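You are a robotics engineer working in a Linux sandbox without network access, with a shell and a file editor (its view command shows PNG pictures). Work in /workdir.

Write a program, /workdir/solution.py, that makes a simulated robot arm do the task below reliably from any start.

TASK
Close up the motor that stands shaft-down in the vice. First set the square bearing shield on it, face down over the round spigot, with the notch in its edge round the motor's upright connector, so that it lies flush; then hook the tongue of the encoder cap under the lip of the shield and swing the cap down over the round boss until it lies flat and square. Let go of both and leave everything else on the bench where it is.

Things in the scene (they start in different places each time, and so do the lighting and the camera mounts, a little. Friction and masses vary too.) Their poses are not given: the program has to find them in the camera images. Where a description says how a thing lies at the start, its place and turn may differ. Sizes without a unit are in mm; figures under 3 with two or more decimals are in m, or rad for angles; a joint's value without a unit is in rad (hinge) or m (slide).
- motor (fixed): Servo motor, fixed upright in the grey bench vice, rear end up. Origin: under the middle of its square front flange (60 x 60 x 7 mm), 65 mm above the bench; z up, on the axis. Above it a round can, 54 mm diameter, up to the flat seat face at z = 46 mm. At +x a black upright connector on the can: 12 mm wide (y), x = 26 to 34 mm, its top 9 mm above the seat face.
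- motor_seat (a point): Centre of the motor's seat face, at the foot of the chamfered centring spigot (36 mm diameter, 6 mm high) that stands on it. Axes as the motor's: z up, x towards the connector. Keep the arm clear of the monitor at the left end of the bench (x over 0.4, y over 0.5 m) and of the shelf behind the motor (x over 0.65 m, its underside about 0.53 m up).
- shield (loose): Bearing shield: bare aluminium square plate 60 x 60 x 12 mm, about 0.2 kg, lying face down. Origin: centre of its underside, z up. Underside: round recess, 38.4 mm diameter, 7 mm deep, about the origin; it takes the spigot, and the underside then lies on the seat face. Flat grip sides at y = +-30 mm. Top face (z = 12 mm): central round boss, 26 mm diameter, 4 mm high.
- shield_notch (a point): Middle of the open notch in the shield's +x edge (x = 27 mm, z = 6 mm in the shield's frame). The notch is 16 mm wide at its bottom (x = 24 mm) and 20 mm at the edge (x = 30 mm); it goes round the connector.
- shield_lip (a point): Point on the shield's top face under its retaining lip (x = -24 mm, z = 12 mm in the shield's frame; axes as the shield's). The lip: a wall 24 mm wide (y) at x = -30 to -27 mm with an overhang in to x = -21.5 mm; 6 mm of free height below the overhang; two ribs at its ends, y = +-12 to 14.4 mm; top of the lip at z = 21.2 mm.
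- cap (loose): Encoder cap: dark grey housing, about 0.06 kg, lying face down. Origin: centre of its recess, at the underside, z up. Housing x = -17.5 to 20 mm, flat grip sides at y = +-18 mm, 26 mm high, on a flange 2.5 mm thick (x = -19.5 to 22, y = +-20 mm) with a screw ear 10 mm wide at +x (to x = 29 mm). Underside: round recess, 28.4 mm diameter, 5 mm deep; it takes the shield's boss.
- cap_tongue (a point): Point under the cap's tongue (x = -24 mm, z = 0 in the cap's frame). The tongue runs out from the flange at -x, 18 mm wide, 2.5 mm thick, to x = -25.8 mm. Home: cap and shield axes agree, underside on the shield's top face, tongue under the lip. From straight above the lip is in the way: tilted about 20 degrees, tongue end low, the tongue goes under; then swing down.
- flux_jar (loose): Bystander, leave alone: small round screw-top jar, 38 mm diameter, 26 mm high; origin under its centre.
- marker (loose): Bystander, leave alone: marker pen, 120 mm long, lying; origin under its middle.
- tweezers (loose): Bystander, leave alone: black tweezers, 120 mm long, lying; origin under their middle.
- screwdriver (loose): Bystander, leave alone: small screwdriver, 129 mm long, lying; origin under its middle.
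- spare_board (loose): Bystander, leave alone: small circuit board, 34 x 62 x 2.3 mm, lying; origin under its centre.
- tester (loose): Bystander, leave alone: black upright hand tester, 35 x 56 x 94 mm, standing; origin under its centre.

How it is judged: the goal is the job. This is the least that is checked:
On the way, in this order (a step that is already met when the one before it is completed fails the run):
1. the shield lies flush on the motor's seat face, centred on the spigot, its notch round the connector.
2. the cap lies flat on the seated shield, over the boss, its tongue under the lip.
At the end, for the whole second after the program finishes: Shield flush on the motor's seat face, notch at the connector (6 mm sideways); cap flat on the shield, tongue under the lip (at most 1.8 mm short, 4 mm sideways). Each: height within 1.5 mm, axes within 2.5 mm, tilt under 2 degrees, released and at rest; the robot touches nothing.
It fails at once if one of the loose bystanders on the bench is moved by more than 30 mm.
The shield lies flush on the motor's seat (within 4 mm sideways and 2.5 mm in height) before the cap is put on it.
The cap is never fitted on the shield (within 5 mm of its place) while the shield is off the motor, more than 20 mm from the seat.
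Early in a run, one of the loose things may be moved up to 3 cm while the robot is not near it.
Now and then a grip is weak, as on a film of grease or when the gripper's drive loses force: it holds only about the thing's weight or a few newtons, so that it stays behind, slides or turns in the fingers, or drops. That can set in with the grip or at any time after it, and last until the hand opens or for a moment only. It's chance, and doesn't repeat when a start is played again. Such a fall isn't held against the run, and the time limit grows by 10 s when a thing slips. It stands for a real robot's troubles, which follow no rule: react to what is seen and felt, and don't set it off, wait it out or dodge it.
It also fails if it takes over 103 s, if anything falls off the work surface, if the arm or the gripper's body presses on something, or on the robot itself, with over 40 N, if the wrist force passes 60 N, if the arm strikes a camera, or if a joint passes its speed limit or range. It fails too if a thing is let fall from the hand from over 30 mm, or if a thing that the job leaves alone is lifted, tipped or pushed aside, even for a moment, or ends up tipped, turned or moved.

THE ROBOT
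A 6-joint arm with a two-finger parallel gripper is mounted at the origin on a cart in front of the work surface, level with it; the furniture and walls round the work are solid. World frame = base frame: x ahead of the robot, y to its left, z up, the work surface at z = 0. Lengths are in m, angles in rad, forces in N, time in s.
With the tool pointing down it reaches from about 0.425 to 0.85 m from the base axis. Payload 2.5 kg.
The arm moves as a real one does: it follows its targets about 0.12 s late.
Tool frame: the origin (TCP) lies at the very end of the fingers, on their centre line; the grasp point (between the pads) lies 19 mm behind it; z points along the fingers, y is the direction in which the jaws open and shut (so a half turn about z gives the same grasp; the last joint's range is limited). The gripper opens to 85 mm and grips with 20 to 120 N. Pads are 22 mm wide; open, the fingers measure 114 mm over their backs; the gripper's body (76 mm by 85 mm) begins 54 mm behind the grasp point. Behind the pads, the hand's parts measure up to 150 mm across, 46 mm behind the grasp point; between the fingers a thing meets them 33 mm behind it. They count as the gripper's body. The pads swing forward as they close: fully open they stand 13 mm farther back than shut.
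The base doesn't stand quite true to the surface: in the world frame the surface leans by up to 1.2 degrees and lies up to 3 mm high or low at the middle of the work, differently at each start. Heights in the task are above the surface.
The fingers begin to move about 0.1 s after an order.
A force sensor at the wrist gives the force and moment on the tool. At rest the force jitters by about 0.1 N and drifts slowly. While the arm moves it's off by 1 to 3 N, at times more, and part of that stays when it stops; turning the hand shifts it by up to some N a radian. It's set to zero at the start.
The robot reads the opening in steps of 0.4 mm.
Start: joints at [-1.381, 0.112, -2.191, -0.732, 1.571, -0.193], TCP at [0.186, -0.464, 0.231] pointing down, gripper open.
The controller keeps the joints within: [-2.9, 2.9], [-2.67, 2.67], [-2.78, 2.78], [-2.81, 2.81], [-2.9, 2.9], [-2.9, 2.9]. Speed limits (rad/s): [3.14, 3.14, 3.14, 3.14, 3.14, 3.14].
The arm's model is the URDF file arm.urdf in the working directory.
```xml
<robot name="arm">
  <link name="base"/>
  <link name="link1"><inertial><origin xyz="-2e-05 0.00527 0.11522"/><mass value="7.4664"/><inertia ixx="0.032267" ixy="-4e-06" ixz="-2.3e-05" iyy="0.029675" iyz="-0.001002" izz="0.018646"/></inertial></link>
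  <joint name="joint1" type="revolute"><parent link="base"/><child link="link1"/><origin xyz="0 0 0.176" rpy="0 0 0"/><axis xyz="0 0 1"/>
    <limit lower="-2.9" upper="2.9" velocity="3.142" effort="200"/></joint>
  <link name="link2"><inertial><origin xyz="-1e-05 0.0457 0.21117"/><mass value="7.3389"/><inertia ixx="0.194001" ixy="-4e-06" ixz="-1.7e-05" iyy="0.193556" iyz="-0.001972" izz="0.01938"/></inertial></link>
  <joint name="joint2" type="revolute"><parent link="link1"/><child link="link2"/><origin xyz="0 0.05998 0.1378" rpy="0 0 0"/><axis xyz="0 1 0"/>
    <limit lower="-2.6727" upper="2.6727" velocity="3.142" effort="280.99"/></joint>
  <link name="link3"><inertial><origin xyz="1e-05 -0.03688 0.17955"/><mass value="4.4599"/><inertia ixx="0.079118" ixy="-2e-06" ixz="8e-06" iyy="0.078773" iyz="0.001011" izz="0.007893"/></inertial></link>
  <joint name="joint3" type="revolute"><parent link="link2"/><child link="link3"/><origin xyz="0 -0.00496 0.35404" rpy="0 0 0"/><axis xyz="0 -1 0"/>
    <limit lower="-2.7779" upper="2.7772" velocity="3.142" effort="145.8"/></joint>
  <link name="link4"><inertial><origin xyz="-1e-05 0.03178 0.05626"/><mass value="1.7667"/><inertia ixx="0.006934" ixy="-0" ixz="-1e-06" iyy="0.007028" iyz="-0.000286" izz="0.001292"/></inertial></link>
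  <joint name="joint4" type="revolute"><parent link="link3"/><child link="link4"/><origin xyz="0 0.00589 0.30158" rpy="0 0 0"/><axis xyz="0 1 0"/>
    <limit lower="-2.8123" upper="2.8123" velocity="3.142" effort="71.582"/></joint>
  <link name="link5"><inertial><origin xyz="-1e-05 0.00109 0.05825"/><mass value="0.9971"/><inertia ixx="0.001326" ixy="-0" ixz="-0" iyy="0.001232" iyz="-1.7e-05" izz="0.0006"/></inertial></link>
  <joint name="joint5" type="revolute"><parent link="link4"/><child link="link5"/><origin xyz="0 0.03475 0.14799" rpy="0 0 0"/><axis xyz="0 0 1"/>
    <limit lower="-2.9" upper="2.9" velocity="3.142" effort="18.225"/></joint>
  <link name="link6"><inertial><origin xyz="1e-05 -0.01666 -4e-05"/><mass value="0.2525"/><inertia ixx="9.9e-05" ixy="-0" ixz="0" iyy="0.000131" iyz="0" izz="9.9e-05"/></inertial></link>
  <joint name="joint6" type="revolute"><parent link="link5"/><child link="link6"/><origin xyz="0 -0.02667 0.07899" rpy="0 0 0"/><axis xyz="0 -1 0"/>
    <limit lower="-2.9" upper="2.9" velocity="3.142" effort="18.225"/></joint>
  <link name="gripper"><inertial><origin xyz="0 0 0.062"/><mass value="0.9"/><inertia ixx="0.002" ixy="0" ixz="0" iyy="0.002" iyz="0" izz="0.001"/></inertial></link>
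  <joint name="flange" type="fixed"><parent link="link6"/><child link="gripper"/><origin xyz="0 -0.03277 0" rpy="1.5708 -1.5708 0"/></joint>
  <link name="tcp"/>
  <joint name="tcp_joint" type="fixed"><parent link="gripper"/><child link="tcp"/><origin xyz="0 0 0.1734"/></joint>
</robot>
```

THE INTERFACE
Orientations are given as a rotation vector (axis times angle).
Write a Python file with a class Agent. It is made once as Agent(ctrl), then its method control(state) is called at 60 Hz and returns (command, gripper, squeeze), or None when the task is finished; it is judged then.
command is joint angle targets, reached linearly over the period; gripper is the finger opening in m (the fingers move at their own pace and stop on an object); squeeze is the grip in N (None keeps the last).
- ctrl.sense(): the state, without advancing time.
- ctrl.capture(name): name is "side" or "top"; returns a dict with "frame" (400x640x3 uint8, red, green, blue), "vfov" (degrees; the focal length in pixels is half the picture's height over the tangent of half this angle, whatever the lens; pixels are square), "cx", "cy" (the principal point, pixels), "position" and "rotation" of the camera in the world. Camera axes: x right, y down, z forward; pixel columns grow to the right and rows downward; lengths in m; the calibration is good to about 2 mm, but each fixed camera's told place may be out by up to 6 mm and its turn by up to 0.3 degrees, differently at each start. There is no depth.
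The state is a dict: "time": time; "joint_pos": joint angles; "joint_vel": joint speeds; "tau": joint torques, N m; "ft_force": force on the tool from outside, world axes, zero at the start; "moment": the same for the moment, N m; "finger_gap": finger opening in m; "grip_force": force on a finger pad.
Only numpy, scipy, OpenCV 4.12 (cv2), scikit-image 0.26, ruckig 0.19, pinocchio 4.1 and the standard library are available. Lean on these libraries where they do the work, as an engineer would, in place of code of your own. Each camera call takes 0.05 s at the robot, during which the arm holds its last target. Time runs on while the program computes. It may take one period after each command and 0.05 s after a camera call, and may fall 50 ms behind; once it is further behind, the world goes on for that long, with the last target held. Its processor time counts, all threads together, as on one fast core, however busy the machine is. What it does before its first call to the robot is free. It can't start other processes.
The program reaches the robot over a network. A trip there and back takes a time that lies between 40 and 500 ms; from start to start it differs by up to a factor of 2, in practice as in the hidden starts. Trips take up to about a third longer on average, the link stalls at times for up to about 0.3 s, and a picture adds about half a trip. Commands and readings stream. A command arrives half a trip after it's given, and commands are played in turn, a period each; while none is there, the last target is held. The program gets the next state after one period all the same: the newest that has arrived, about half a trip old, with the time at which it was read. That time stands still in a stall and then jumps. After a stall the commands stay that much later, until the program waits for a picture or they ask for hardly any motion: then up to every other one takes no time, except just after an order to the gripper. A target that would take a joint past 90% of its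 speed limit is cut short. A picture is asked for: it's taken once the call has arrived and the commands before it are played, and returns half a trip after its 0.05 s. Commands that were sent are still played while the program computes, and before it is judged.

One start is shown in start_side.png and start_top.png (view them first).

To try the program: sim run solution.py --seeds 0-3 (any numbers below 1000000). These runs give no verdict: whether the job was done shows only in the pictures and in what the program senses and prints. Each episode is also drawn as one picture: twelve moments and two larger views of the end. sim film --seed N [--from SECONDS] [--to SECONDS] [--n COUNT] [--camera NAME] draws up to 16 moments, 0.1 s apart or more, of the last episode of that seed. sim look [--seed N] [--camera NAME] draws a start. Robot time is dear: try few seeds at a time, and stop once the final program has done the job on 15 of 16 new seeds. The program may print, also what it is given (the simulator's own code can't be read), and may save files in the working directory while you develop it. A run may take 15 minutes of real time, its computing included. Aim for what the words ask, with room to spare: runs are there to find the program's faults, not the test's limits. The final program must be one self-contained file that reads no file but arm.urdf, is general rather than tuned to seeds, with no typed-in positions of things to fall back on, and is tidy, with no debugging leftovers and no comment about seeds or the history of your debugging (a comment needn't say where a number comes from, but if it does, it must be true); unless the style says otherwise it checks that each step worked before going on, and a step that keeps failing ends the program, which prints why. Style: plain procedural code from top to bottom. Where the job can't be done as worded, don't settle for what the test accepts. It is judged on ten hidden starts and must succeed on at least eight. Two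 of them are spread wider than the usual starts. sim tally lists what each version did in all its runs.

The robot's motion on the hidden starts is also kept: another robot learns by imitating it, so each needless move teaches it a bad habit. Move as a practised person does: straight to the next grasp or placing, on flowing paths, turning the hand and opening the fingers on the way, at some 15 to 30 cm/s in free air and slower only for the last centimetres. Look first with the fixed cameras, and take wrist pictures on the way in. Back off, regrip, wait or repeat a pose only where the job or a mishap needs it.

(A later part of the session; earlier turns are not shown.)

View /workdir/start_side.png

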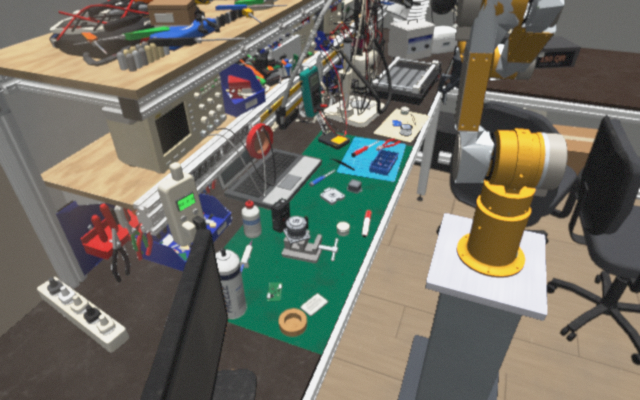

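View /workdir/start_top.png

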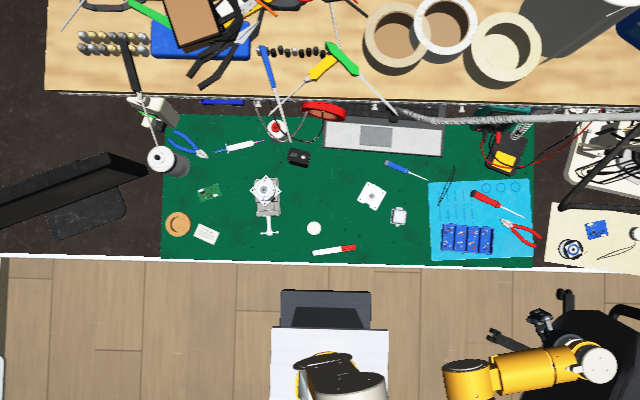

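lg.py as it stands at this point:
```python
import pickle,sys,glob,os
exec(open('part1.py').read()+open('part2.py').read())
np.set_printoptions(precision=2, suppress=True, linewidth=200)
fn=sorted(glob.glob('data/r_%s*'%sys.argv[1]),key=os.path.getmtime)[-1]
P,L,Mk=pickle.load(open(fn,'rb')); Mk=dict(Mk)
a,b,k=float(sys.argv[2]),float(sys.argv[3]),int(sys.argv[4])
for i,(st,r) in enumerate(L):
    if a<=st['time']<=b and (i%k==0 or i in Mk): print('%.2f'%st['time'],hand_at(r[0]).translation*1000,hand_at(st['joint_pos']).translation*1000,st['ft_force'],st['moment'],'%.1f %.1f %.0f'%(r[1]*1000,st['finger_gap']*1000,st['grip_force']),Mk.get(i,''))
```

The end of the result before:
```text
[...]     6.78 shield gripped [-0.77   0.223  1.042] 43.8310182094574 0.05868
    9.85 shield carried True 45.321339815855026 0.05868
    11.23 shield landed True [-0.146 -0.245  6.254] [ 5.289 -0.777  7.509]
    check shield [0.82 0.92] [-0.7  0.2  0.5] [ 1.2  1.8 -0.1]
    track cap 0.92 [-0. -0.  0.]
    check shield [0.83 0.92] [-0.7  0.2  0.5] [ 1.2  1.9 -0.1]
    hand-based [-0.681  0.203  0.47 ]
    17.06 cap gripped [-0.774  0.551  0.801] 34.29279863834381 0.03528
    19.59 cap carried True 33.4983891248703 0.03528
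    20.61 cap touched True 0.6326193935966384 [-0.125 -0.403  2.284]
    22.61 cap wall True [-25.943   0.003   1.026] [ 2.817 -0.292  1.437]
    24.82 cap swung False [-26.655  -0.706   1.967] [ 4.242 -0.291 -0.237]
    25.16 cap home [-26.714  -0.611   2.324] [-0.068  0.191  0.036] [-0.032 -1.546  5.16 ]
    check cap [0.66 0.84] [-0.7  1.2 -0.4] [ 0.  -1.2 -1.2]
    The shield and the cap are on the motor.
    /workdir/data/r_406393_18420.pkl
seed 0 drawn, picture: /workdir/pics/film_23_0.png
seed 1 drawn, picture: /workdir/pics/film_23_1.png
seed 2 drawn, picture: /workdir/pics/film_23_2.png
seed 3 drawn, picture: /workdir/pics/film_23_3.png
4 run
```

```bash
cd /workdir; cat > ends.py <<'E'
import pickle,sys,glob,os
exec(open('part1.py').read()+open('part2.py').read())
rows=[]
for fn in sorted(glob.glob('data/r_*'),key=os.path.getmtime)[-int(sys.argv[1]):]:
    P,L,Mk=pickle.load(open(fn,'rb')); c={}; V=[as_view(c,d['name'],d) for d in P]
    T=find(V[:2],SimpleNamespace(shape=MOTOR,radius=.03,reach=12,loose=False),.111); ims=[]
    for v,d in sorted(list(zip(V,P))[-2:],key=lambda a:a[1]['name']):
        U=match(V[0 if d['name']=='top' else 1],MOTOR,T,8)[1]
        u,w=project(v.camera,U.translation+[0,0,.012]);k=7
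        ims.append(cv2.warpAffine(d['frame'][...,::-1],np.array([[k,0,150-k*u],[0,k,150-k*w]]),(300,300),flags=cv2.INTER_CUBIC))
    r=np.hstack(ims); cv2.putText(r,fn[7:13],(5,15),0,.5,(0,0,255)); rows.append(r)
while len(rows)%3: rows.append(0*rows[0])
cv2.imwrite('t.png',np.vstack([np.hstack(rows[i:i+3]) for i in range(0,len(rows),3)]))
E
python3 ends.py 4 >/dev/null; python3 lg.py 406393 9.7 12.3 4;echo; python3 lg.py 459522 7 9 4; echo;  python3 lg.py 415796 10.5 13 5; echo; python3 lg.py 406393 20.4 26 6
```

View /workdir/t.png

```text
9.73 [433.62 239.58 118.09] [434.07 238.95 122.3 ] [ 0.06 -0.45 -2.11] [ 0.01 -0.01 -0.  ] 50.0 58.7 45 
9.78 [433.62 239.58 118.09] [434.03 239.01 120.54] [-0.32  0.07 -2.27] [ 0.01  0.   -0.01] 50.0 58.7 45 
9.85 [433.62 239.58 117.92] [433.81 239.04 118.65] [-0.26 -0.2  -2.5 ] [ 0.01  0.01 -0.  ] 50.0 58.7 45 shield carried
9.87 [433.62 239.58 117.76] [433.81 239.08 118.48] [-0.53  0.   -2.54] [ 0.    0.01 -0.  ] 50.0 58.7 45 
9.93 [433.62 239.58 117.18] [433.94 239.25 118.34] [-0.52 -0.51 -1.85] [0.01 0.01 0.  ] 50.0 58.7 45 
9.99 [433.62 239.58 116.75] [434.05 239.39 118.46] [-0.37 -0.17 -2.29] [ 0.01  0.   -0.  ] 50.0 58.7 45 
10.04 [433.62 239.58 116.45] [434.04 239.48 118.52] [-0.27  0.09 -2.02] [ 0.01 -0.    0.  ] 50.0 58.7 45 
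10.12 [433.62 239.58 116.22] [434.04 239.6  118.39] [-0.17  0.11 -1.88] [ 0.01  0.   -0.  ] 50.0 58.7 45 
10.20 [433.62 239.58 115.92] [433.89 239.6  117.7 ] [-0.44 -0.32 -1.97] [0. 0. 0.] 50.0 58.7 45 
10.26 [433.62 239.58 115.52] [433.73 239.58 117.11] [-0.28 -0.79 -2.04] [0.   0.01 0.  ] 50.0 58.7 45 
10.33 [433.62 239.58 115.1 ] [433.66 239.57 116.62] [-0.23 -0.27 -2.36] [ 0.01  0.01 -0.  ] 50.0 58.7 45 
10.38 [433.62 239.58 114.72] [433.66 239.6  116.41] [-0.56 -0.27 -2.27] [ 0.01  0.   -0.01] 50.0 58.7 45 
10.47 [433.62 239.58 114.35] [433.69 239.56 116.1 ] [-0.68 -0.15 -2.3 ] [0.01 0.01 0.  ] 50.0 58.7 45 
10.52 [433.62 239.58 114.02] [433.72 239.57 115.89] [-0.58 -0.29 -2.06] [ 0.  0. -0.] 50.0 58.7 45 
10.59 [433.62 239.58 113.68] [433.68 239.57 115.44] [-0.56  0.05 -2.25] [0.01 0.01 0.  ] 50.0 58.7 45 
10.66 [433.62 239.58 113.32] [433.66 239.55 115.  ] [-0.35 -0.2  -2.24] [ 0.01 -0.   -0.  ] 50.0 58.7 45 
10.72 [433.62 239.58 112.94] [433.64 239.55 114.6 ] [ 0.   -0.22 -2.71] [ 0.01 -0.    0.  ] 50.0 58.7 45 
10.78 [433.62 239.58 112.57] [433.63 239.55 114.28] [-0.38 -0.15 -2.33] [ 0.01  0.   -0.  ] 50.0 58.7 45 
10.87 [433.62 239.58 112.19] [433.65 239.56 113.88] [-0.28 -0.26 -2.41] [ 0.01  0.01 -0.  ] 50.0 58.7 45 
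10.92 [433.62 239.58 111.83] [433.66 239.55 113.63] [-0.5  -0.37 -2.04] [ 0.    0.01 -0.  ] 50.0 58.7 45 
10.99 [433.62 239.58 111.48] [433.64 239.57 113.24] [-0.52 -0.13 -1.79] [ 0.01  0.08 -0.  ] 50.0 58.7 45 
11.05 [433.62 239.58 111.14] [433.65 239.63 113.03] [-1.38 -0.18 -0.37] [-0.01  0.27 -0.  ] 50.0 58.7 45 
11.08 [433.62 239.58 110.85] [433.65 239.67 112.9 ] [-1.76 -0.15  0.11] [-0.03  0.42 -0.  ] 50.0 58.7 46 
11.20 [433.62 239.58 110.57] [433.69 239.82 112.48] [-4.66 -0.56  4.45] [-0.13  1.05  0.01] 50.0 58.7 46 
11.23 [433.62 239.58 110.6 ] [433.68 239.86 112.34] [-5.74 -1.25  5.53] [-0.16  1.25  0.01] 50.0 58.7 46 shield landed
11.27 [433.62 239.58 111.22] [433.63 239.92 112.18] [-6.55 -0.97  6.07] [-0.16  1.41  0.01] 50.0 58.7 46 
11.31 [433.62 239.58 112.34] [433.4  239.91 111.83] [-4.67  0.05 -0.57] [-0.02  0.99 -0.01] 50.0 58.7 45 
11.39 [433.62 239.58 112.34] [432.95 239.5  110.7 ] [-2.67 -0.61 -1.75] [-0.03  0.47  0.01] 70.0 58.7 45 
11.47 [433.62 239.58 112.34] [432.98 239.63 110.44] [-3.6   0.07 -1.8 ] [ 0.01  0.65 -0.01] 70.0 58.7 45 
11.53 [433.62 239.58 112.34] [432.98 239.65 110.2 ] [-3.89 -0.1  -1.71] [-0.04  0.68 -0.  ] 70.0 58.7 45 
11.60 [433.62 239.58 112.34] [432.96 239.65 110.2 ] [-3.47 -0.43 -2.7 ] [-0.02  0.62 -0.01] 70.0 58.7 45 
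11.64 [433.62 239.58 112.34] [432.95 239.61 110.37] [-3.08 -0.04 -3.16] [ 0.02  0.55 -0.01] 70.0 58.7 45 
11.73 [433.62 239.58 112.34] [433.45 239.56 111.54] [-0.52 -0.01 -1.04] [ 0.    0.04 -0.  ] 70.0 63.4 0 
11.78 [433.62 239.58 112.44] [434.38 239.58 112.6 ] [ 0.1  -0.55  0.57] [-0.01 -0.03 -0.01] 70.0 68.8 0 
11.83 [433.62 239.58 113.13] [434.11 239.73 112.63] [-0.62 -0.08 -0.63] [ 0.03  0.03 -0.  ] 70.0 69.8 0 
11.93 [433.62 239.58 115.01] [433.95 239.59 112.51] [-0.1   0.04 -0.41] [ 0.01  0.01 -0.  ] 70.0 69.8 0 
11.98 [433.62 239.58 118.66] [433.86 239.54 112.46] [ 0.07  0.12 -0.64] [0.01 0.01 0.  ] 70.0 69.8 0 
12.06 [433.62 239.58 124.49] [433.82 239.56 112.45] [-0.32 -0.06 -0.23] [0.02 0.01 0.  ] 70.0 69.8 0 
12.11 [433.62 239.58 132.55] [433.77 239.5  112.43] [-0.15 -0.04 -0.25] [ 0.01  0.01 -0.01] 70.0 69.8 0 
12.18 [433.62 239.31 142.79] [433.57 239.46 112.58] [-0.45 -0.16 -0.4 ] [ 0.01  0.01 -0.01] 70.0 69.8 0 
12.26 [433.62 232.18 152.33] [433.22 239.3  113.5 ] [-0.12 -0.16 -0.27] [0.01 0.01 0.  ] 70.0 69.8 0 

7.02 [472.06 -79.68  -0.36] [472.07 -78.75   3.8 ] [ 0.44  0.54 -0.24] [ 0.01 -0.01  0.01] 50.0 69.8 0 
7.08 [472.06 -79.68  -0.36] [472.12 -78.79   1.76] [0.14 0.72 0.13] [ 0.01 -0.    0.01] 50.0 69.8 0 
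7.13 [472.06 -79.68  -0.36] [472.21 -78.81   0.69] [-0.07  0.96  0.26] [0.02 0.   0.01] 50.0 69.8 0 
7.21 [472.06 -79.68  -0.36] [472.39 -78.87   0.29] [0.03 0.58 0.  ] [ 0.02 -0.    0.01] 50.0 69.8 0 
7.28 [472.06 -79.68  -0.36] [472.47 -79.09   0.25] [ 0.24  0.43 -0.07] [ 0.01 -0.    0.01] 50.0 69.8 0 
7.34 [472.06 -79.68  -0.36] [472.49 -79.3    0.24] [0.1  0.95 0.02] [ 0.01 -0.01  0.02] 50.0 66.6 0 
7.40 [472.06 -79.68  -0.35] [472.82 -79.71   0.69] [-1.45  0.6   9.87] [0.08 0.33 0.02] 50.0 58.7 43 shield gripped
7.48 [472.06 -79.68  -0.16] [473.05 -79.82   0.71] [0.1  1.21 0.82] [0.07 0.02 0.01] 50.0 58.7 46 
7.53 [472.06 -79.68   0.77] [473.05 -79.82   0.7 ] [-0.67  1.45  4.12] [0.1  0.15 0.02] 50.0 58.7 47 
7.62 [472.06 -79.68   3.03] [473.04 -79.83   0.58] [0.1  1.62 4.43] [ 0.1  -0.04  0.05] 50.0 58.7 47 
7.67 [472.06 -79.68   7.21] [472.58 -79.8    0.12] [0.7  0.4  1.01] [-0.05 -0.09  0.02] 50.0 59.4 14 
7.75 [472.06 -79.68  13.6 ] [472.35 -79.77  -0.14] [0.04 0.66 0.25] [0.02 0.06 0.01] 50.0 59.8 5 
7.81 [472.07 -79.63  22.21] [472.33 -79.77  -0.19] [0.72 1.   0.65] [ 0.01 -0.05  0.02] 50.0 59.8 4 
7.88 [472.13 -79.37  33.04] [471.8  -79.71  -0.06] [ 0.49  0.43 -1.04] [-0.05 -0.02  0.01] 50.0 59.8 4 
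7.94 [472.34 -78.45  46.06] [471.55 -79.63   1.71] [ 0.74  0.11 -0.33] [-0.07 -0.02  0.01] 50.0 59.8 4 
8.00 [472.9  -76.03  60.97] [471.44 -79.59   5.14] [ 0.02  0.74 -0.49] [-0.06 -0.    0.02] 50.0 59.8 2 
8.04 [474.06 -70.91  76.77] [471.51 -79.56   8.67] [-0.32  0.86 -0.7 ] [ 0.02 -0.    0.01] 50.0 58.3 0 
8.12 [475.99 -62.48  91.51] [471.54 -79.58  17.99] [ 0.98  0.82 -0.69] [0.02 0.   0.02] 50.0 50.0 0 
8.18 [478.15 -53.03 102.29] [471.52 -79.57  25.11] [ 0.2   0.7  -0.37] [ 0.01 -0.    0.01] 50.0 50.0 0 
8.28 [479.75 -45.99 108.4 ] [471.66 -79.09  43.04] [-0.37  0.31 -0.35] [-0.02  0.01  0.01] 50.0 50.0 0 
8.34 [480.5  -42.71 110.88] [472.3  -76.88  57.49] [-0.01 -0.57 -0.74] [-0.03  0.02  0.01] 50.0 50.0 0 
8.42 [480.62 -42.2  111.25] [473.95 -71.49  75.07] [ 0.45 -0.09  1.22] [-0.04  0.02  0.01] 50.0 50.0 0 
8.47 [480.62 -42.2  111.25] [475.44 -64.68  87.93] [ 0.64  0.66 -0.31] [-0.01  0.02  0.02] 50.0 50.0 0 
8.55 [480.62 -42.2  111.25] [477.67 -54.97 100.78] [0.03 1.89 1.21] [ 0.04 -0.01  0.02] 50.0 50.0 0 
8.60 [480.62 -42.2  111.25] [478.95 -49.67 106.46] [-0.01  2.65  0.52] [ 0.07 -0.01  0.02] 50.0 50.0 0 
8.67 [480.62 -42.2  111.25] [479.67 -45.14 110.3 ] [-0.09  1.7   0.65] [ 0.06 -0.    0.01] 50.0 50.0 0 
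8.73 [480.62 -42.2  111.25] [479.66 -43.31 110.97] [ 0.64  1.08 -0.07] [0.04 0.   0.02] 50.0 50.0 0 
8.78 [480.62 -42.2  111.25] [479.45 -42.83 110.6 ] [ 0.36  1.19 -0.28] [0.02 0.01 0.01] 50.0 50.0 0 
8.88 [480.62 -42.2  111.25] [479.62 -42.63 110.55] [0.17 0.8  0.29] [ 0.02 -0.01  0.02] 50.0 50.0 0 
8.94 [480.62 -42.2  111.25] [479.87 -42.63 110.66] [-0.05  0.66  0.11] [ 0.01 -0.    0.01] 50.0 50.0 0 
8.96 [480.62 -42.2  111.25] [479.93 -42.62 110.7 ] [-0.1   0.95 -0.11] [ 0.01 -0.    0.02] 70.0 50.0 0 shield carried
9.00 [480.62 -42.2  111.25] [480.03 -42.56 110.75] [0.2  0.77 0.11] [ 0.01 -0.    0.01] 70.0 50.0 0 

10.53 [494.57 216.41 119.45] [494.59 216.46 121.26] [-0.07  0.07 -1.95] [ 0.02  0.   -0.  ] 50.0 58.7 46 
10.62 [494.57 216.41 118.99] [494.57 216.45 120.68] [ 0.16  0.07 -1.56] [0.02 0.01 0.  ] 50.0 58.7 46 
10.71 [494.57 216.41 118.53] [494.56 216.46 120.23] [ 0.55  0.32 -1.67] [0.01 0.01 0.01] 50.0 58.7 46 
10.78 [494.57 216.41 118.09] [494.57 216.46 119.88] [ 0.2   0.18 -1.53] [ 0.01 -0.    0.  ] 50.0 58.7 46 
10.87 [494.57 216.41 117.65] [494.59 216.39 119.43] [-0.04 -0.13 -1.72] [ 0.01  0.   -0.  ] 50.0 58.7 46 
10.96 [494.57 216.41 117.2 ] [494.58 216.4  118.94] [ 0.3  -0.35 -1.67] [ 0.02 -0.    0.01] 50.0 58.7 46 
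11.05 [494.57 216.41 116.75] [494.57 216.4  118.45] [ 0.23 -0.05 -1.54] [ 0.02 -0.    0.  ] 50.0 58.7 46 
11.12 [494.57 216.41 116.31] [494.59 216.39 118.06] [ 0.16 -0.05 -1.28] [ 0.01  0.   -0.  ] 50.0 58.7 46 
11.19 [494.57 216.41 115.87] [494.58 216.4  117.71] [ 0.13 -0.13 -1.32] [ 0.01  0.   -0.  ] 50.0 58.7 46 
11.28 [494.57 216.41 115.44] [494.59 216.4  117.28] [-0.07  0.34 -0.99] [ 0.01  0.01 -0.  ] 50.0 58.7 46 
11.37 [494.57 216.41 115.01] [494.58 216.4  116.78] [ 0.09 -0.2  -1.37] [ 0.02 -0.   -0.  ] 50.0 58.7 46 
11.46 [494.57 216.41 114.56] [494.58 216.39 116.28] [-0.17  0.08 -1.36] [ 0.02  0.   -0.  ] 50.0 58.7 46 
11.54 [494.57 216.41 114.1 ] [494.58 216.4  115.85] [ 0.04 -0.17 -1.39] [ 0.01 -0.   -0.  ] 50.0 58.7 46 
11.63 [494.57 216.41 113.65] [494.58 216.39 115.37] [-0.16  0.19 -1.76] [ 0.01  0.   -0.  ] 50.0 58.7 46 
11.70 [494.57 216.41 113.22] [494.58 216.4  115.03] [-0.   -0.02 -1.58] [ 0.01  0.01 -0.  ] 50.0 58.7 46 
11.80 [494.57 216.41 112.78] [494.59 216.4  114.5 ] [-0.05  0.29 -1.28] [0.01 0.01 0.  ] 50.0 58.7 46 
11.88 [494.57 216.41 112.35] [494.59 216.4  114.09] [ 0.4   0.05 -1.24] [0.01 0.01 0.  ] 50.0 58.7 46 
11.95 [494.57 216.41 111.9 ] [494.59 216.39 113.67] [ 0.22 -0.05 -0.93] [0.01 0.01 0.  ] 50.0 58.7 46 
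12.03 [494.57 216.41 111.47] [494.58 216.39 113.28] [ 0.27 -0.   -1.47] [0.02 0.01 0.  ] 50.0 58.7 46 
12.12 [494.57 216.41 111.02] [494.58 216.39 112.76] [ 0.29 -0.03 -1.72] [ 0.02 -0.    0.  ] 50.0 58.7 46 
12.22 [494.57 216.41 110.57] [494.65 216.42 112.36] [-0.17 -0.27  0.28] [0.01 0.14 0.01] 50.0 58.7 46 
12.29 [494.57 216.41 110.21] [494.82 216.51 112.32] [-3.21 -1.11  3.33] [-0.11  0.73  0.04] 50.0 58.7 46 
12.33 [494.57 216.41 110.21] [494.88 216.55 112.29] [-5.08 -1.77  6.29] [-0.19  1.13  0.04] 50.0 58.7 46 shield landed
12.37 [494.57 216.41 110.96] [494.94 216.58 112.28] [-7.12 -2.23  8.7 ] [-0.29  1.48  0.04] 50.0 58.7 47 
12.46 [494.57 216.41 112.29] [495.03 216.62 112.23] [-11.62  -3.85  14.94] [-0.57  2.47  0.03] 70.0 58.7 47 
12.88 [494.57 216.41 112.3 ] [494.44 216.53 111.56] [0.04 0.48 0.62] [ 0.03 -0.02  0.01] 70.0 69.8 0 
12.95 [494.57 216.41 112.82] [494.08 216.36 111.29] [ 0.12 -0.46 -0.08] [-0.    0.01 -0.  ] 70.0 69.8 0 

20.50 [429.39 238.45 136.91] [429.53 238.54 138.16] [-0.48  0.08 -0.  ] [ 0.07 -0.1  -0.  ] 26.0 35.3 34 
20.59 [429.4  238.45 136.63] [429.7  238.58 138.01] [0.03 0.03 0.78] [ 0.08 -0.1   0.  ] 26.0 35.3 34 
20.61 [429.39 238.45 136.71] [429.74 238.6  138.  ] [0.07 0.25 1.38] [ 0.08 -0.11 -0.01] 26.0 35.3 34 cap touched
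20.69 [429.33 238.46 138.32] [429.89 238.65 137.86] [-0.11 -0.04  1.85] [ 0.07 -0.11  0.  ] 26.0 35.3 34 
20.78 [429.42 238.51 138.87] [430.06 238.71 137.71] [-0.27 -0.28  3.25] [ 0.07 -0.11 -0.  ] 26.0 35.3 34 
20.87 [430.2  238.79 138.59] [430.18 238.74 137.59] [0.14 0.2  4.53] [ 0.07 -0.12  0.  ] 26.0 35.3 34 
20.99 [431.46 239.25 138.15] [429.83 238.59 137.65] [0.78 0.41 3.01] [ 0.13 -0.3   0.01] 26.0 35.3 34 
21.09 [432.87 239.76 137.66] [428.95 238.35 137.7 ] [ 0.26 -0.22  2.4 ] [ 0.13 -0.25 -0.01] 26.0 35.3 34 
21.18 [434.12 240.21 137.21] [429.1  238.42 137.76] [-0.29 -0.29  1.13] [ 0.07 -0.12  0.  ] 26.0 35.3 34 
21.29 [434.9  240.49 136.94] [430.38 238.84 137.87] [-0.54 -0.36 -0.42] [ 0.07 -0.11 -0.  ] 26.0 35.3 34 
21.39 [435.03 240.54 136.9 ] [432.1  239.43 137.58] [-0.2  -0.18 -0.57] [ 0.07 -0.11 -0.  ] 26.0 35.3 34 
21.49 [435.1  240.57 136.9 ] [433.57 239.95 137.16] [-0.01  0.14 -0.59] [ 0.07 -0.11 -0.  ] 26.0 35.3 34 
21.60 [435.4  240.68 136.9 ] [434.55 240.38 136.86] [-0.56  0.   -0.69] [ 0.07 -0.12 -0.  ] 26.0 35.3 34 
21.68 [435.82 240.83 136.9 ] [434.83 240.51 136.81] [-0.33 -0.12 -0.77] [ 0.07 -0.11  0.  ] 26.0 35.3 34 
21.79 [436.17 240.96 136.9 ] [434.98 240.58 136.85] [-0.22 -0.03 -0.59] [ 0.07 -0.11  0.  ] 26.0 35.3 34 
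21.90 [436.46 241.07 136.9 ] [435.34 240.69 136.86] [-0.11 -0.01 -0.9 ] [ 0.07 -0.12  0.  ] 26.0 35.3 34 
21.99 [436.8 241.2 136.9] [435.71 240.82 136.86] [-0.7  -0.08 -0.89] [ 0.04 -0.02  0.  ] 26.0 35.3 34 
22.07 [437.11 241.31 136.9 ] [435.9  240.88 136.77] [-0.57 -0.02 -0.85] [ 0.04 -0.02  0.01] 26.0 35.3 34 
22.17 [437.42 241.43 136.89] [436.26 241.01 136.8 ] [-0.65 -0.49 -1.1 ] [ 0.04 -0.04 -0.  ] 26.0 35.3 34 
22.30 [437.76 241.55 136.89] [436.71 241.15 136.83] [-0.73 -0.26 -0.82] [ 0.04 -0.04  0.  ] 26.0 35.3 34 
22.39 [437.83 241.58 136.89] [437.02 241.25 136.86] [-0.79 -0.16 -0.81] [ 0.04 -0.03 -0.  ] 26.0 35.3 34 
22.49 [437.83 241.58 136.89] [437.18 241.32 136.75] [-1.75 -0.5  -0.49] [-0.03  0.15 -0.  ] 26.0 35.3 34 
22.57 [437.83 241.58 136.89] [437.3  241.36 136.64] [-2.46 -0.75  0.1 ] [-0.09  0.33 -0.  ] 26.0 35.3 34 
22.61 [437.83 241.58 136.89] [437.34 241.38 136.59] [-2.82 -1.25  0.19] [-0.14  0.45 -0.02] 26.0 35.3 34 cap wall
22.69 [437.77 241.56 136.85] [437.39 241.41 136.57] [-3.48 -1.46  0.68] [-0.21  0.56 -0.01] 26.0 35.3 34 
22.79 [437.61 241.49 136.72] [437.42 241.42 136.59] [-3.55 -1.5   0.62] [-0.26  0.6  -0.01] 26.0 35.3 34 
22.89 [437.36 241.39 136.52] [437.42 241.44 136.59] [-3.8  -1.42  0.51] [-0.26  0.63 -0.02] 26.0 35.3 34 
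23.00 [437.02 241.26 136.24] [437.5  241.49 136.59] [-4.72 -2.16 -0.38] [-0.33  0.88 -0.02] 26.0 35.3 34 
23.10 [436.61 241.1  135.89] [437.38 241.48 136.48] [-4.48 -1.64 -1.17] [-0.31  0.76 -0.01] 26.0 35.3 33 
23.19 [436.15 240.92 135.48] [437.2  241.52 136.36] [-3.54 -1.33 -1.78] [-0.26  0.66 -0.01] 26.0 35.3 33 
23.30 [435.83 240.79 135.03] [436.96 241.53 136.23] [-2.48 -1.48 -1.8 ] [-0.23  0.57 -0.01] 26.0 35.3 33 
23.40 [435.57 240.69 134.55] [436.74 241.53 136.12] [-2.72 -1.74 -1.7 ] [-0.23  0.54 -0.  ] 26.0 35.3 33 
23.49 [435.3  240.58 134.03] [436.49 241.56 135.95] [-2.51 -1.23 -1.3 ] [-0.19  0.47 -0.01] 26.0 35.3 33 
23.58 [435.04 240.47 133.49] [436.24 241.58 135.68] [-2.48 -1.57 -1.63] [-0.22  0.45 -0.01] 26.0 35.3 33 
23.70 [434.79 240.36 132.93] [435.95 241.53 135.18] [-2.73 -1.1  -1.2 ] [-0.21  0.49 -0.01] 26.0 35.3 33 
23.78 [434.55 240.26 132.36] [435.76 241.47 134.78] [-2.77 -1.07 -1.5 ] [-0.21  0.53 -0.01] 26.0 35.3 33 
23.90 [434.32 240.16 131.8 ] [435.51 241.38 134.19] [-2.34 -0.88 -0.99] [-0.21  0.57 -0.  ] 26.0 35.3 33 
23.98 [434.12 240.08 131.25] [435.37 241.32 133.84] [-3.06 -1.26 -1.24] [-0.23  0.62 -0.  ] 26.0 35.3 33 
24.07 [433.93 240.   130.73] [435.16 241.25 133.3 ] [-2.57 -0.94 -1.87] [-0.25  0.67 -0.02] 26.0 35.3 33 
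24.18 [433.77 239.93 130.24] [434.97 241.17 132.75] [-3.07 -1.17 -1.41] [-0.27  0.72 -0.01] 26.0 35.3 33 
24.29 [433.64 239.86 129.8 ] [434.78 241.08 132.11] [-3.47 -1.11 -1.5 ] [-0.28  0.76 -0.01] 26.0 35.3 33 
24.39 [433.52 239.81 129.41] [434.63 241.01 131.56] [-3.07 -1.19 -1.64] [-0.29  0.81 -0.  ] 26.0 35.3 33 
24.48 [433.43 239.77 129.09] [434.52 240.96 131.1 ] [-3.54 -1.63 -1.36] [-0.32  0.86 -0.01] 26.0 35.3 33 
24.60 [433.37 239.74 128.85] [434.38 240.9  130.55] [-3.37 -1.54 -1.06] [-0.33  0.9  -0.01] 26.0 35.3 33 
24.68 [433.33 239.73 128.7 ] [434.32 240.85 130.23] [-3.24 -1.63 -1.54] [-0.34  0.93 -0.01] 26.0 35.3 33 
24.80 [433.32 239.72 128.65] [434.21 240.8  129.78] [-3.91 -1.67 -1.63] [-0.36  0.99 -0.01] 26.0 35.3 34 
24.82 [433.32 239.72 128.55] [434.21 240.81 129.73] [-3.91 -1.34 -1.52] [-0.36  0.99 -0.01] 26.0 35.3 34 cap swung
24.89 [433.34 239.72 128.13] [434.17 240.77 129.54] [-3.91 -1.38 -1.62] [-0.33  0.95 -0.01] 26.0 35.3 34 
24.99 [433.35 239.71 127.75] [434.13 240.75 129.57] [-4.09 -0.52  0.43] [-0.2   0.97  0.01] 26.0 35.3 34 
25.10 [433.36 239.71 127.52] [434.12 240.67 129.59] [-3.72  0.08  2.16] [-0.04  0.9   0.03] 26.0 35.3 34 
25.16 [433.36 239.71 127.55] [434.15 240.68 129.58] [-4.84 -0.17  3.81] [-0.02  1.06  0.04] 26.0 35.3 34 cap home
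25.19 [433.36 239.71 128.28] [434.16 240.66 129.55] [-5.5  -0.25  5.21] [-0.02  1.14  0.06] 26.0 35.3 34 
25.30 [433.36 239.71 129.58] [434.25 240.67 129.49] [-7.59 -0.88  8.88] [-0.1   1.5   0.04] 46.0 35.3 35 
25.39 [433.36 239.71 129.58] [434.31 240.68 129.45] [-8.93 -1.6  10.83] [-0.2   1.75  0.04] 46.0 35.3 35 
25.49 [433.36 239.71 129.58] [434.28 240.66 129.48] [-6.22 -0.67  6.97] [-0.04  1.36  0.04] 46.0 35.3 35 
25.58 [433.36 239.71 129.58] [434.12 240.29 129.66] [-1.49  0.4  -0.42] [-0.03  0.41  0.03] 46.0 35.6 13 
25.68 [433.36 239.71 129.77] [434.16 240.   129.8 ] [-0.3  -0.24 -0.18] [-0.02  0.17  0.  ] 46.0 45.7 0 
25.79 [433.36 239.71 131.63] [433.83 239.85 129.64] [-0.21  0.08  0.07] [-0.03  0.17 -0.  ] 46.0 46.1 0 
25.87 [433.36 239.71 137.15] [433.69 239.78 129.59] [-0.13 -0.42 -0.19] [-0.04  0.17  0.  ] 46.0 46.1 0 
25.98 [433.36 239.71 147.57] [433.52 239.73 129.64] [ 0.01 -0.24 -0.65] [-0.03  0.17 -0.  ] 46.0 46.1 0
```

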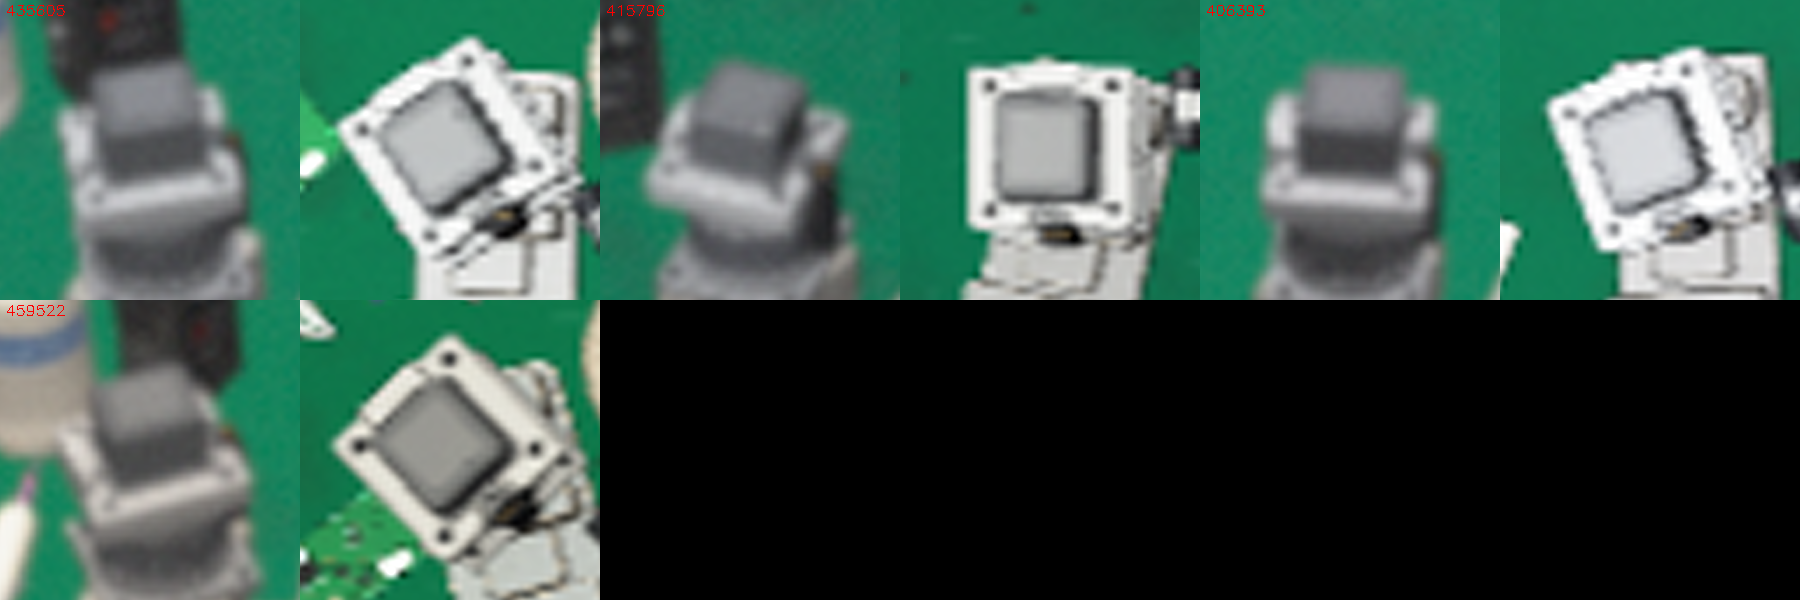

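```bash
cd /workdir; cat > sw.py <<'E'
import pickle,sys,glob,os
exec(open('part1.py').read()+open('part2.py').read())
np.set_printoptions(precision=2, suppress=True, linewidth=200)
for fn in sorted(glob.glob('data/r_*'),key=os.path.getmtime)[-int(sys.argv[1]):]:
    P,L,Mk=pickle.load(open(fn,'rb')); Mk={n:i for i,n in Mk}
    if 'cap swung' not in Mk: continue
    a,b=Mk['cap wall'],Mk['cap swung']; g=pose(z=.008,pitch=TILT/2,yaw=0)*pose(yaw=np.pi)
    C=lambda q:hand_at(q)*g.inverse()*pose(-.0258)
    ref=C(L[b-1][1][0]); f0=L[Mk['cap carried']][0]['ft_force']; print(fn,ref.translation)
    for i in range(a,min(b+60,len(L)),12):
        T=ref.actInv(C(L[i][0]['joint_pos'])); print(i-a,T.translation*1000,np.degrees(angles(T)),ref.rotation.T@(L[i][0]['ft_force']-f0),ref.actInv(C(L[i][1][0])).translation*1000)
E
python3 sw.py 4
```

```text
data/r_435605_18418.pkl [0.54 0.29 0.13]
0 [-0.22 -0.01 -0.11] [ -0.   -20.01  -0.  ] [ 0.13 -0.09  0.41] [-0.47  0.   -0.04]
12 [-0.42 -0.01 -0.09] [  0.   -20.01  -0.  ] [0.24 0.06 0.54] [-0.4   0.   -0.04]
24 [-0.72 -0.32 -0.37] [ -0.01 -19.67  -0.01] [-0.09 -0.54  0.63] [-0.24  0.   -0.03]
36 [-0.51 -0.81 -0.57] [ -0.02 -18.68   0.04] [-0.05 -0.07  1.39] [ 0.    0.   -0.03]
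48 [ 0.02 -0.47 -0.48] [ -0.02 -16.78   0.01] [-0.21 -0.15  0.55] [ 0.02  0.   -0.03]
60 [ 0.1  -0.42 -0.43] [ -0.02 -14.61   0.01] [-0.29 -0.54  0.46] [ 0.01  0.   -0.02]
72 [-0.19 -0.33  0.56] [  0.01 -11.91   0.  ] [0.04 0.04 0.51] [ 0.01  0.   -0.02]
84 [-0.59 -0.19  1.56] [ 0.04 -9.16 -0.  ] [-0.15  0.37  0.18] [ 0.01  0.   -0.01]
96 [-0.74 -0.16  1.75] [ 0.04 -7.61 -0.  ] [-0.17 -0.02 -0.12] [ 0.    0.   -0.01]
108 [-0.17 -0.16  0.88] [ 0.02 -5.08 -0.  ] [0.22 0.35 0.41] [ 0.  0. -0.]
120 [-1.09  0.08  1.71] [ 0.05 -3.98  0.01] [0.02 0.17 0.84] [ 0.  0. -0.]
132 [-0.5   0.05  0.76] [ 0.03 -2.17 -0.  ] [ 0.59 -0.28  0.42] [ 0.    0.   -0.05]
144 [-0.46  0.08  0.66] [ 0.02 -0.77 -0.  ] [-0.06 -0.22  0.26] [ 0.    0.   -0.69]
156 [-0.13  0.05  0.15] [ 0.01 -0.07 -0.  ] [-0.23  0.04  0.06] [ 0.    0.   -1.46]
168 [-0.21  0.03 -0.15] [0.01 0.03 0.  ] [-0.16 -0.3   0.33] [ 0.    0.   -2.04]
180 [-0.54  0.1  -0.35] [0.02 0.11 0.  ] [ 0.28 -0.01  3.25] [ 0.    0.   -2.51]
data/r_415796_18419.pkl [0.52 0.22 0.12]
0 [-0.31 -0.02 -0.17] [ -0.   -20.01  -0.  ] [ 0.65  0.5  -0.  ] [-0.43  0.   -0.09]
12 [-0.34 -0.   -0.17] [  0.   -20.01   0.  ] [ 0.6   0.55 -0.01] [-0.36 -0.   -0.09]
24 [-0.49  0.05 -0.1 ] [  0.01 -19.94   0.  ] [0.99 0.32 0.32] [-0.2   0.   -0.08]
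36 [-0.61  0.53 -0.54] [ -0.02 -19.09  -0.02] [ 1.99 -0.02  1.88] [ 0.03  0.   -0.08]
48 [-0.48  0.51 -0.47] [  0.03 -17.4   -0.03] [-0.14  0.04  0.84] [ 0.04 -0.   -0.07]
60 [-0.59  0.4   0.59] [  0.01 -15.08  -0.01] [0.5  0.54 0.57] [ 0.03 -0.   -0.06]
72 [-0.73  0.29  1.06] [ -0.01 -12.75  -0.01] [ 0.23 -0.03 -0.04] [ 0.03  0.   -0.04]
84 [-0.86  0.23  1.2 ] [-0.01 -9.94 -0.01] [0.24 0.43 0.56] [ 0.02  0.   -0.03]
96 [-1.    0.19  1.32] [-0.02 -7.24 -0.01] [ 0.72  0.35 -0.1 ] [ 0.01  0.   -0.02]
108 [-1.13  0.14  1.41] [-0.03 -4.61 -0.01] [0.53 0.15 0.37] [ 0.    0.   -0.01]
120 [-1.14  0.11  1.35] [-0.03 -2.61 -0.01] [0.38 0.25 0.02] [ 0. -0. -0.]
132 [-1.27  0.04  1.54] [-0.04 -1.07 -0.01] [0.74 0.38 0.21] [ 0.   -0.   -0.03]
144 [-0.64  0.04  0.67] [-0.02 -0.14 -0.01] [ 0.39 -0.    0.25] [ 0.    0.   -0.67]
156 [-0.44 -0.03  0.36] [-0.01  0.05 -0.  ] [0.08 0.36 0.68] [ 0.    0.   -1.47]
168 [-0.86 -0.24  0.31] [-0.05  0.17  0.  ] [0.77 0.57 5.29] [ 0.    0.   -1.89]
180 [-1.16 -0.36  0.3 ] [-0.07  0.24  0.  ] [1.47 0.74 7.75] [0.   0.   0.23]
data/r_406393_18420.pkl [0.46 0.25 0.12]
0 [-0.28  0.   -0.56] [ -0.   -20.06   0.  ] [ 2.86 -0.02  1.25] [-0.84 -0.   -0.25]
12 [-0.38 -0.02 -0.57] [  0.01 -20.07  -0.01] [3.83 0.02 1.37] [-0.72  0.   -0.24]
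24 [-0.5  -0.05 -0.52] [  0.02 -19.9   -0.01] [4.66 0.25 0.51] [-0.41 -0.   -0.21]
36 [-0.49 -0.17 -0.38] [  0.01 -18.96  -0.03] [ 3.51 -0.12 -0.58] [ 0.05 -0.   -0.2 ]
48 [-0.51 -0.38  0.05] [  0.01 -17.25   0.  ] [ 3.    0.26 -0.62] [ 0.07 -0.   -0.18]
60 [-0.56 -0.63  0.39] [  0.02 -15.06   0.03] [ 2.2  0.1 -0.2] [ 0.05  0.   -0.15]
72 [-0.65 -0.68  0.48] [  0.   -12.76   0.04] [ 2.55 -0.36 -0.4 ] [ 0.04 -0.   -0.11]
84 [-0.75 -0.71  0.55] [ -0.   -10.4    0.04] [ 2.93  0.13 -0.38] [ 0.02  0.   -0.08]
96 [-0.87 -0.71  0.61] [-0.01 -7.6   0.04] [ 3.16 -0.28 -0.33] [ 0.01 -0.   -0.05]
108 [-0.97 -0.72  0.63] [-0.01 -4.85  0.04] [ 3.3  -0.32 -0.43] [ 0.01 -0.   -0.02]
120 [-1.06 -0.71  0.64] [-0.01 -2.59  0.04] [ 3.48 -0.17 -0.14] [ 0.   -0.   -0.01]
132 [-1.11 -0.71  0.62] [-0.01 -0.97  0.04] [ 3.97 -0.35 -0.42] [-0.  -0.  -0.1]
144 [-1.14 -0.68  0.91] [-0.04 -0.01  0.04] [ 3.6  -1.33  2.11] [-0.   -0.   -0.94]
156 [-1.2  -0.6   0.97] [-0.07  0.23  0.04] [ 5.25 -1.54  7.34] [-0.04  0.03  0.08]
168 [-1.34 -0.56  0.92] [-0.07  0.31  0.03] [ 8.27 -1.61 12.22] [-0.07  0.05  0.93]
180 [-0.97 -0.08  1.03] [-0.01  0.16 -0.  ] [0.27 0.06 0.26] [-0.07  0.05  0.93]
data/r_459522_18433.pkl [0.57 0.3  0.12]
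0 [-0.3  -0.   -0.21] [ -0. -20.   0.] [-0.71 -0.12  0.36] [-0.39  0.   -0.19]
12 [-0.37 -0.01 -0.2 ] [ -0. -20.   0.] [-0.31 -0.3   0.69] [-0.32  0.   -0.18]
24 [-0.5  -0.15 -0.18] [ -0.03 -19.96   0.  ] [-0.36 -0.29  0.43] [-0.17  0.   -0.17]
36 [-0.57 -0.82 -0.98] [ -0.03 -19.19   0.04] [-0.34 -0.27  1.42] [ 0.07  0.   -0.16]
48 [-0.05 -0.43 -0.68] [ -0.03 -17.59   0.02] [-0.44  0.32  0.7 ] [ 0.07  0.   -0.14]
60 [ 0.07 -0.27 -0.45] [ -0.02 -15.58   0.  ] [-0.44  0.39 -0.03] [ 0.05  0.   -0.11]
72 [-0.02 -0.21 -0.27] [ -0.01 -12.99  -0.  ] [-0.35 -0.22  0.28] [ 0.04 -0.   -0.09]
84 [-0.29 -0.04  0.69] [  0.03 -10.36  -0.01] [-0.66  0.25  0.41] [ 0.03  0.   -0.06]
96 [-0.63  0.18  1.83] [ 0.08 -7.46 -0.02] [-0.06  0.74  0.62] [ 0.01  0.   -0.04]
108 [-0.65  0.25  1.9 ] [ 0.09 -5.03 -0.02] [0.19 0.01 0.33] [ 0.01  0.   -0.02]
120 [-0.71  0.35  2.  ] [ 0.1  -2.73 -0.02] [ 0.09  0.02 -0.  ] [ 0. -0. -0.]
132 [-0.75  0.38  1.99] [ 0.11 -1.16 -0.01] [0.14 0.13 1.36] [-0.    0.   -0.01]
144 [-0.32  0.14  0.73] [ 0.04 -0.21 -0.  ] [-0.26  0.27  0.54] [ 0.   -0.   -0.62]
156 [-0.22  0.08  0.22] [0.02 0.02 0.  ] [-0.32  0.55  0.88] [-0.    0.   -1.46]
168 [-0.12  0.02 -0.69] [0.01 0.02 0.  ] [-0.22  0.14  0.8 ] [-0.    0.   -2.19]
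180 [-0.52  0.17 -0.74] [0.03 0.11 0.  ] [ 0.21 -0.14  3.62] [ 0.   0.  -2.8]
```

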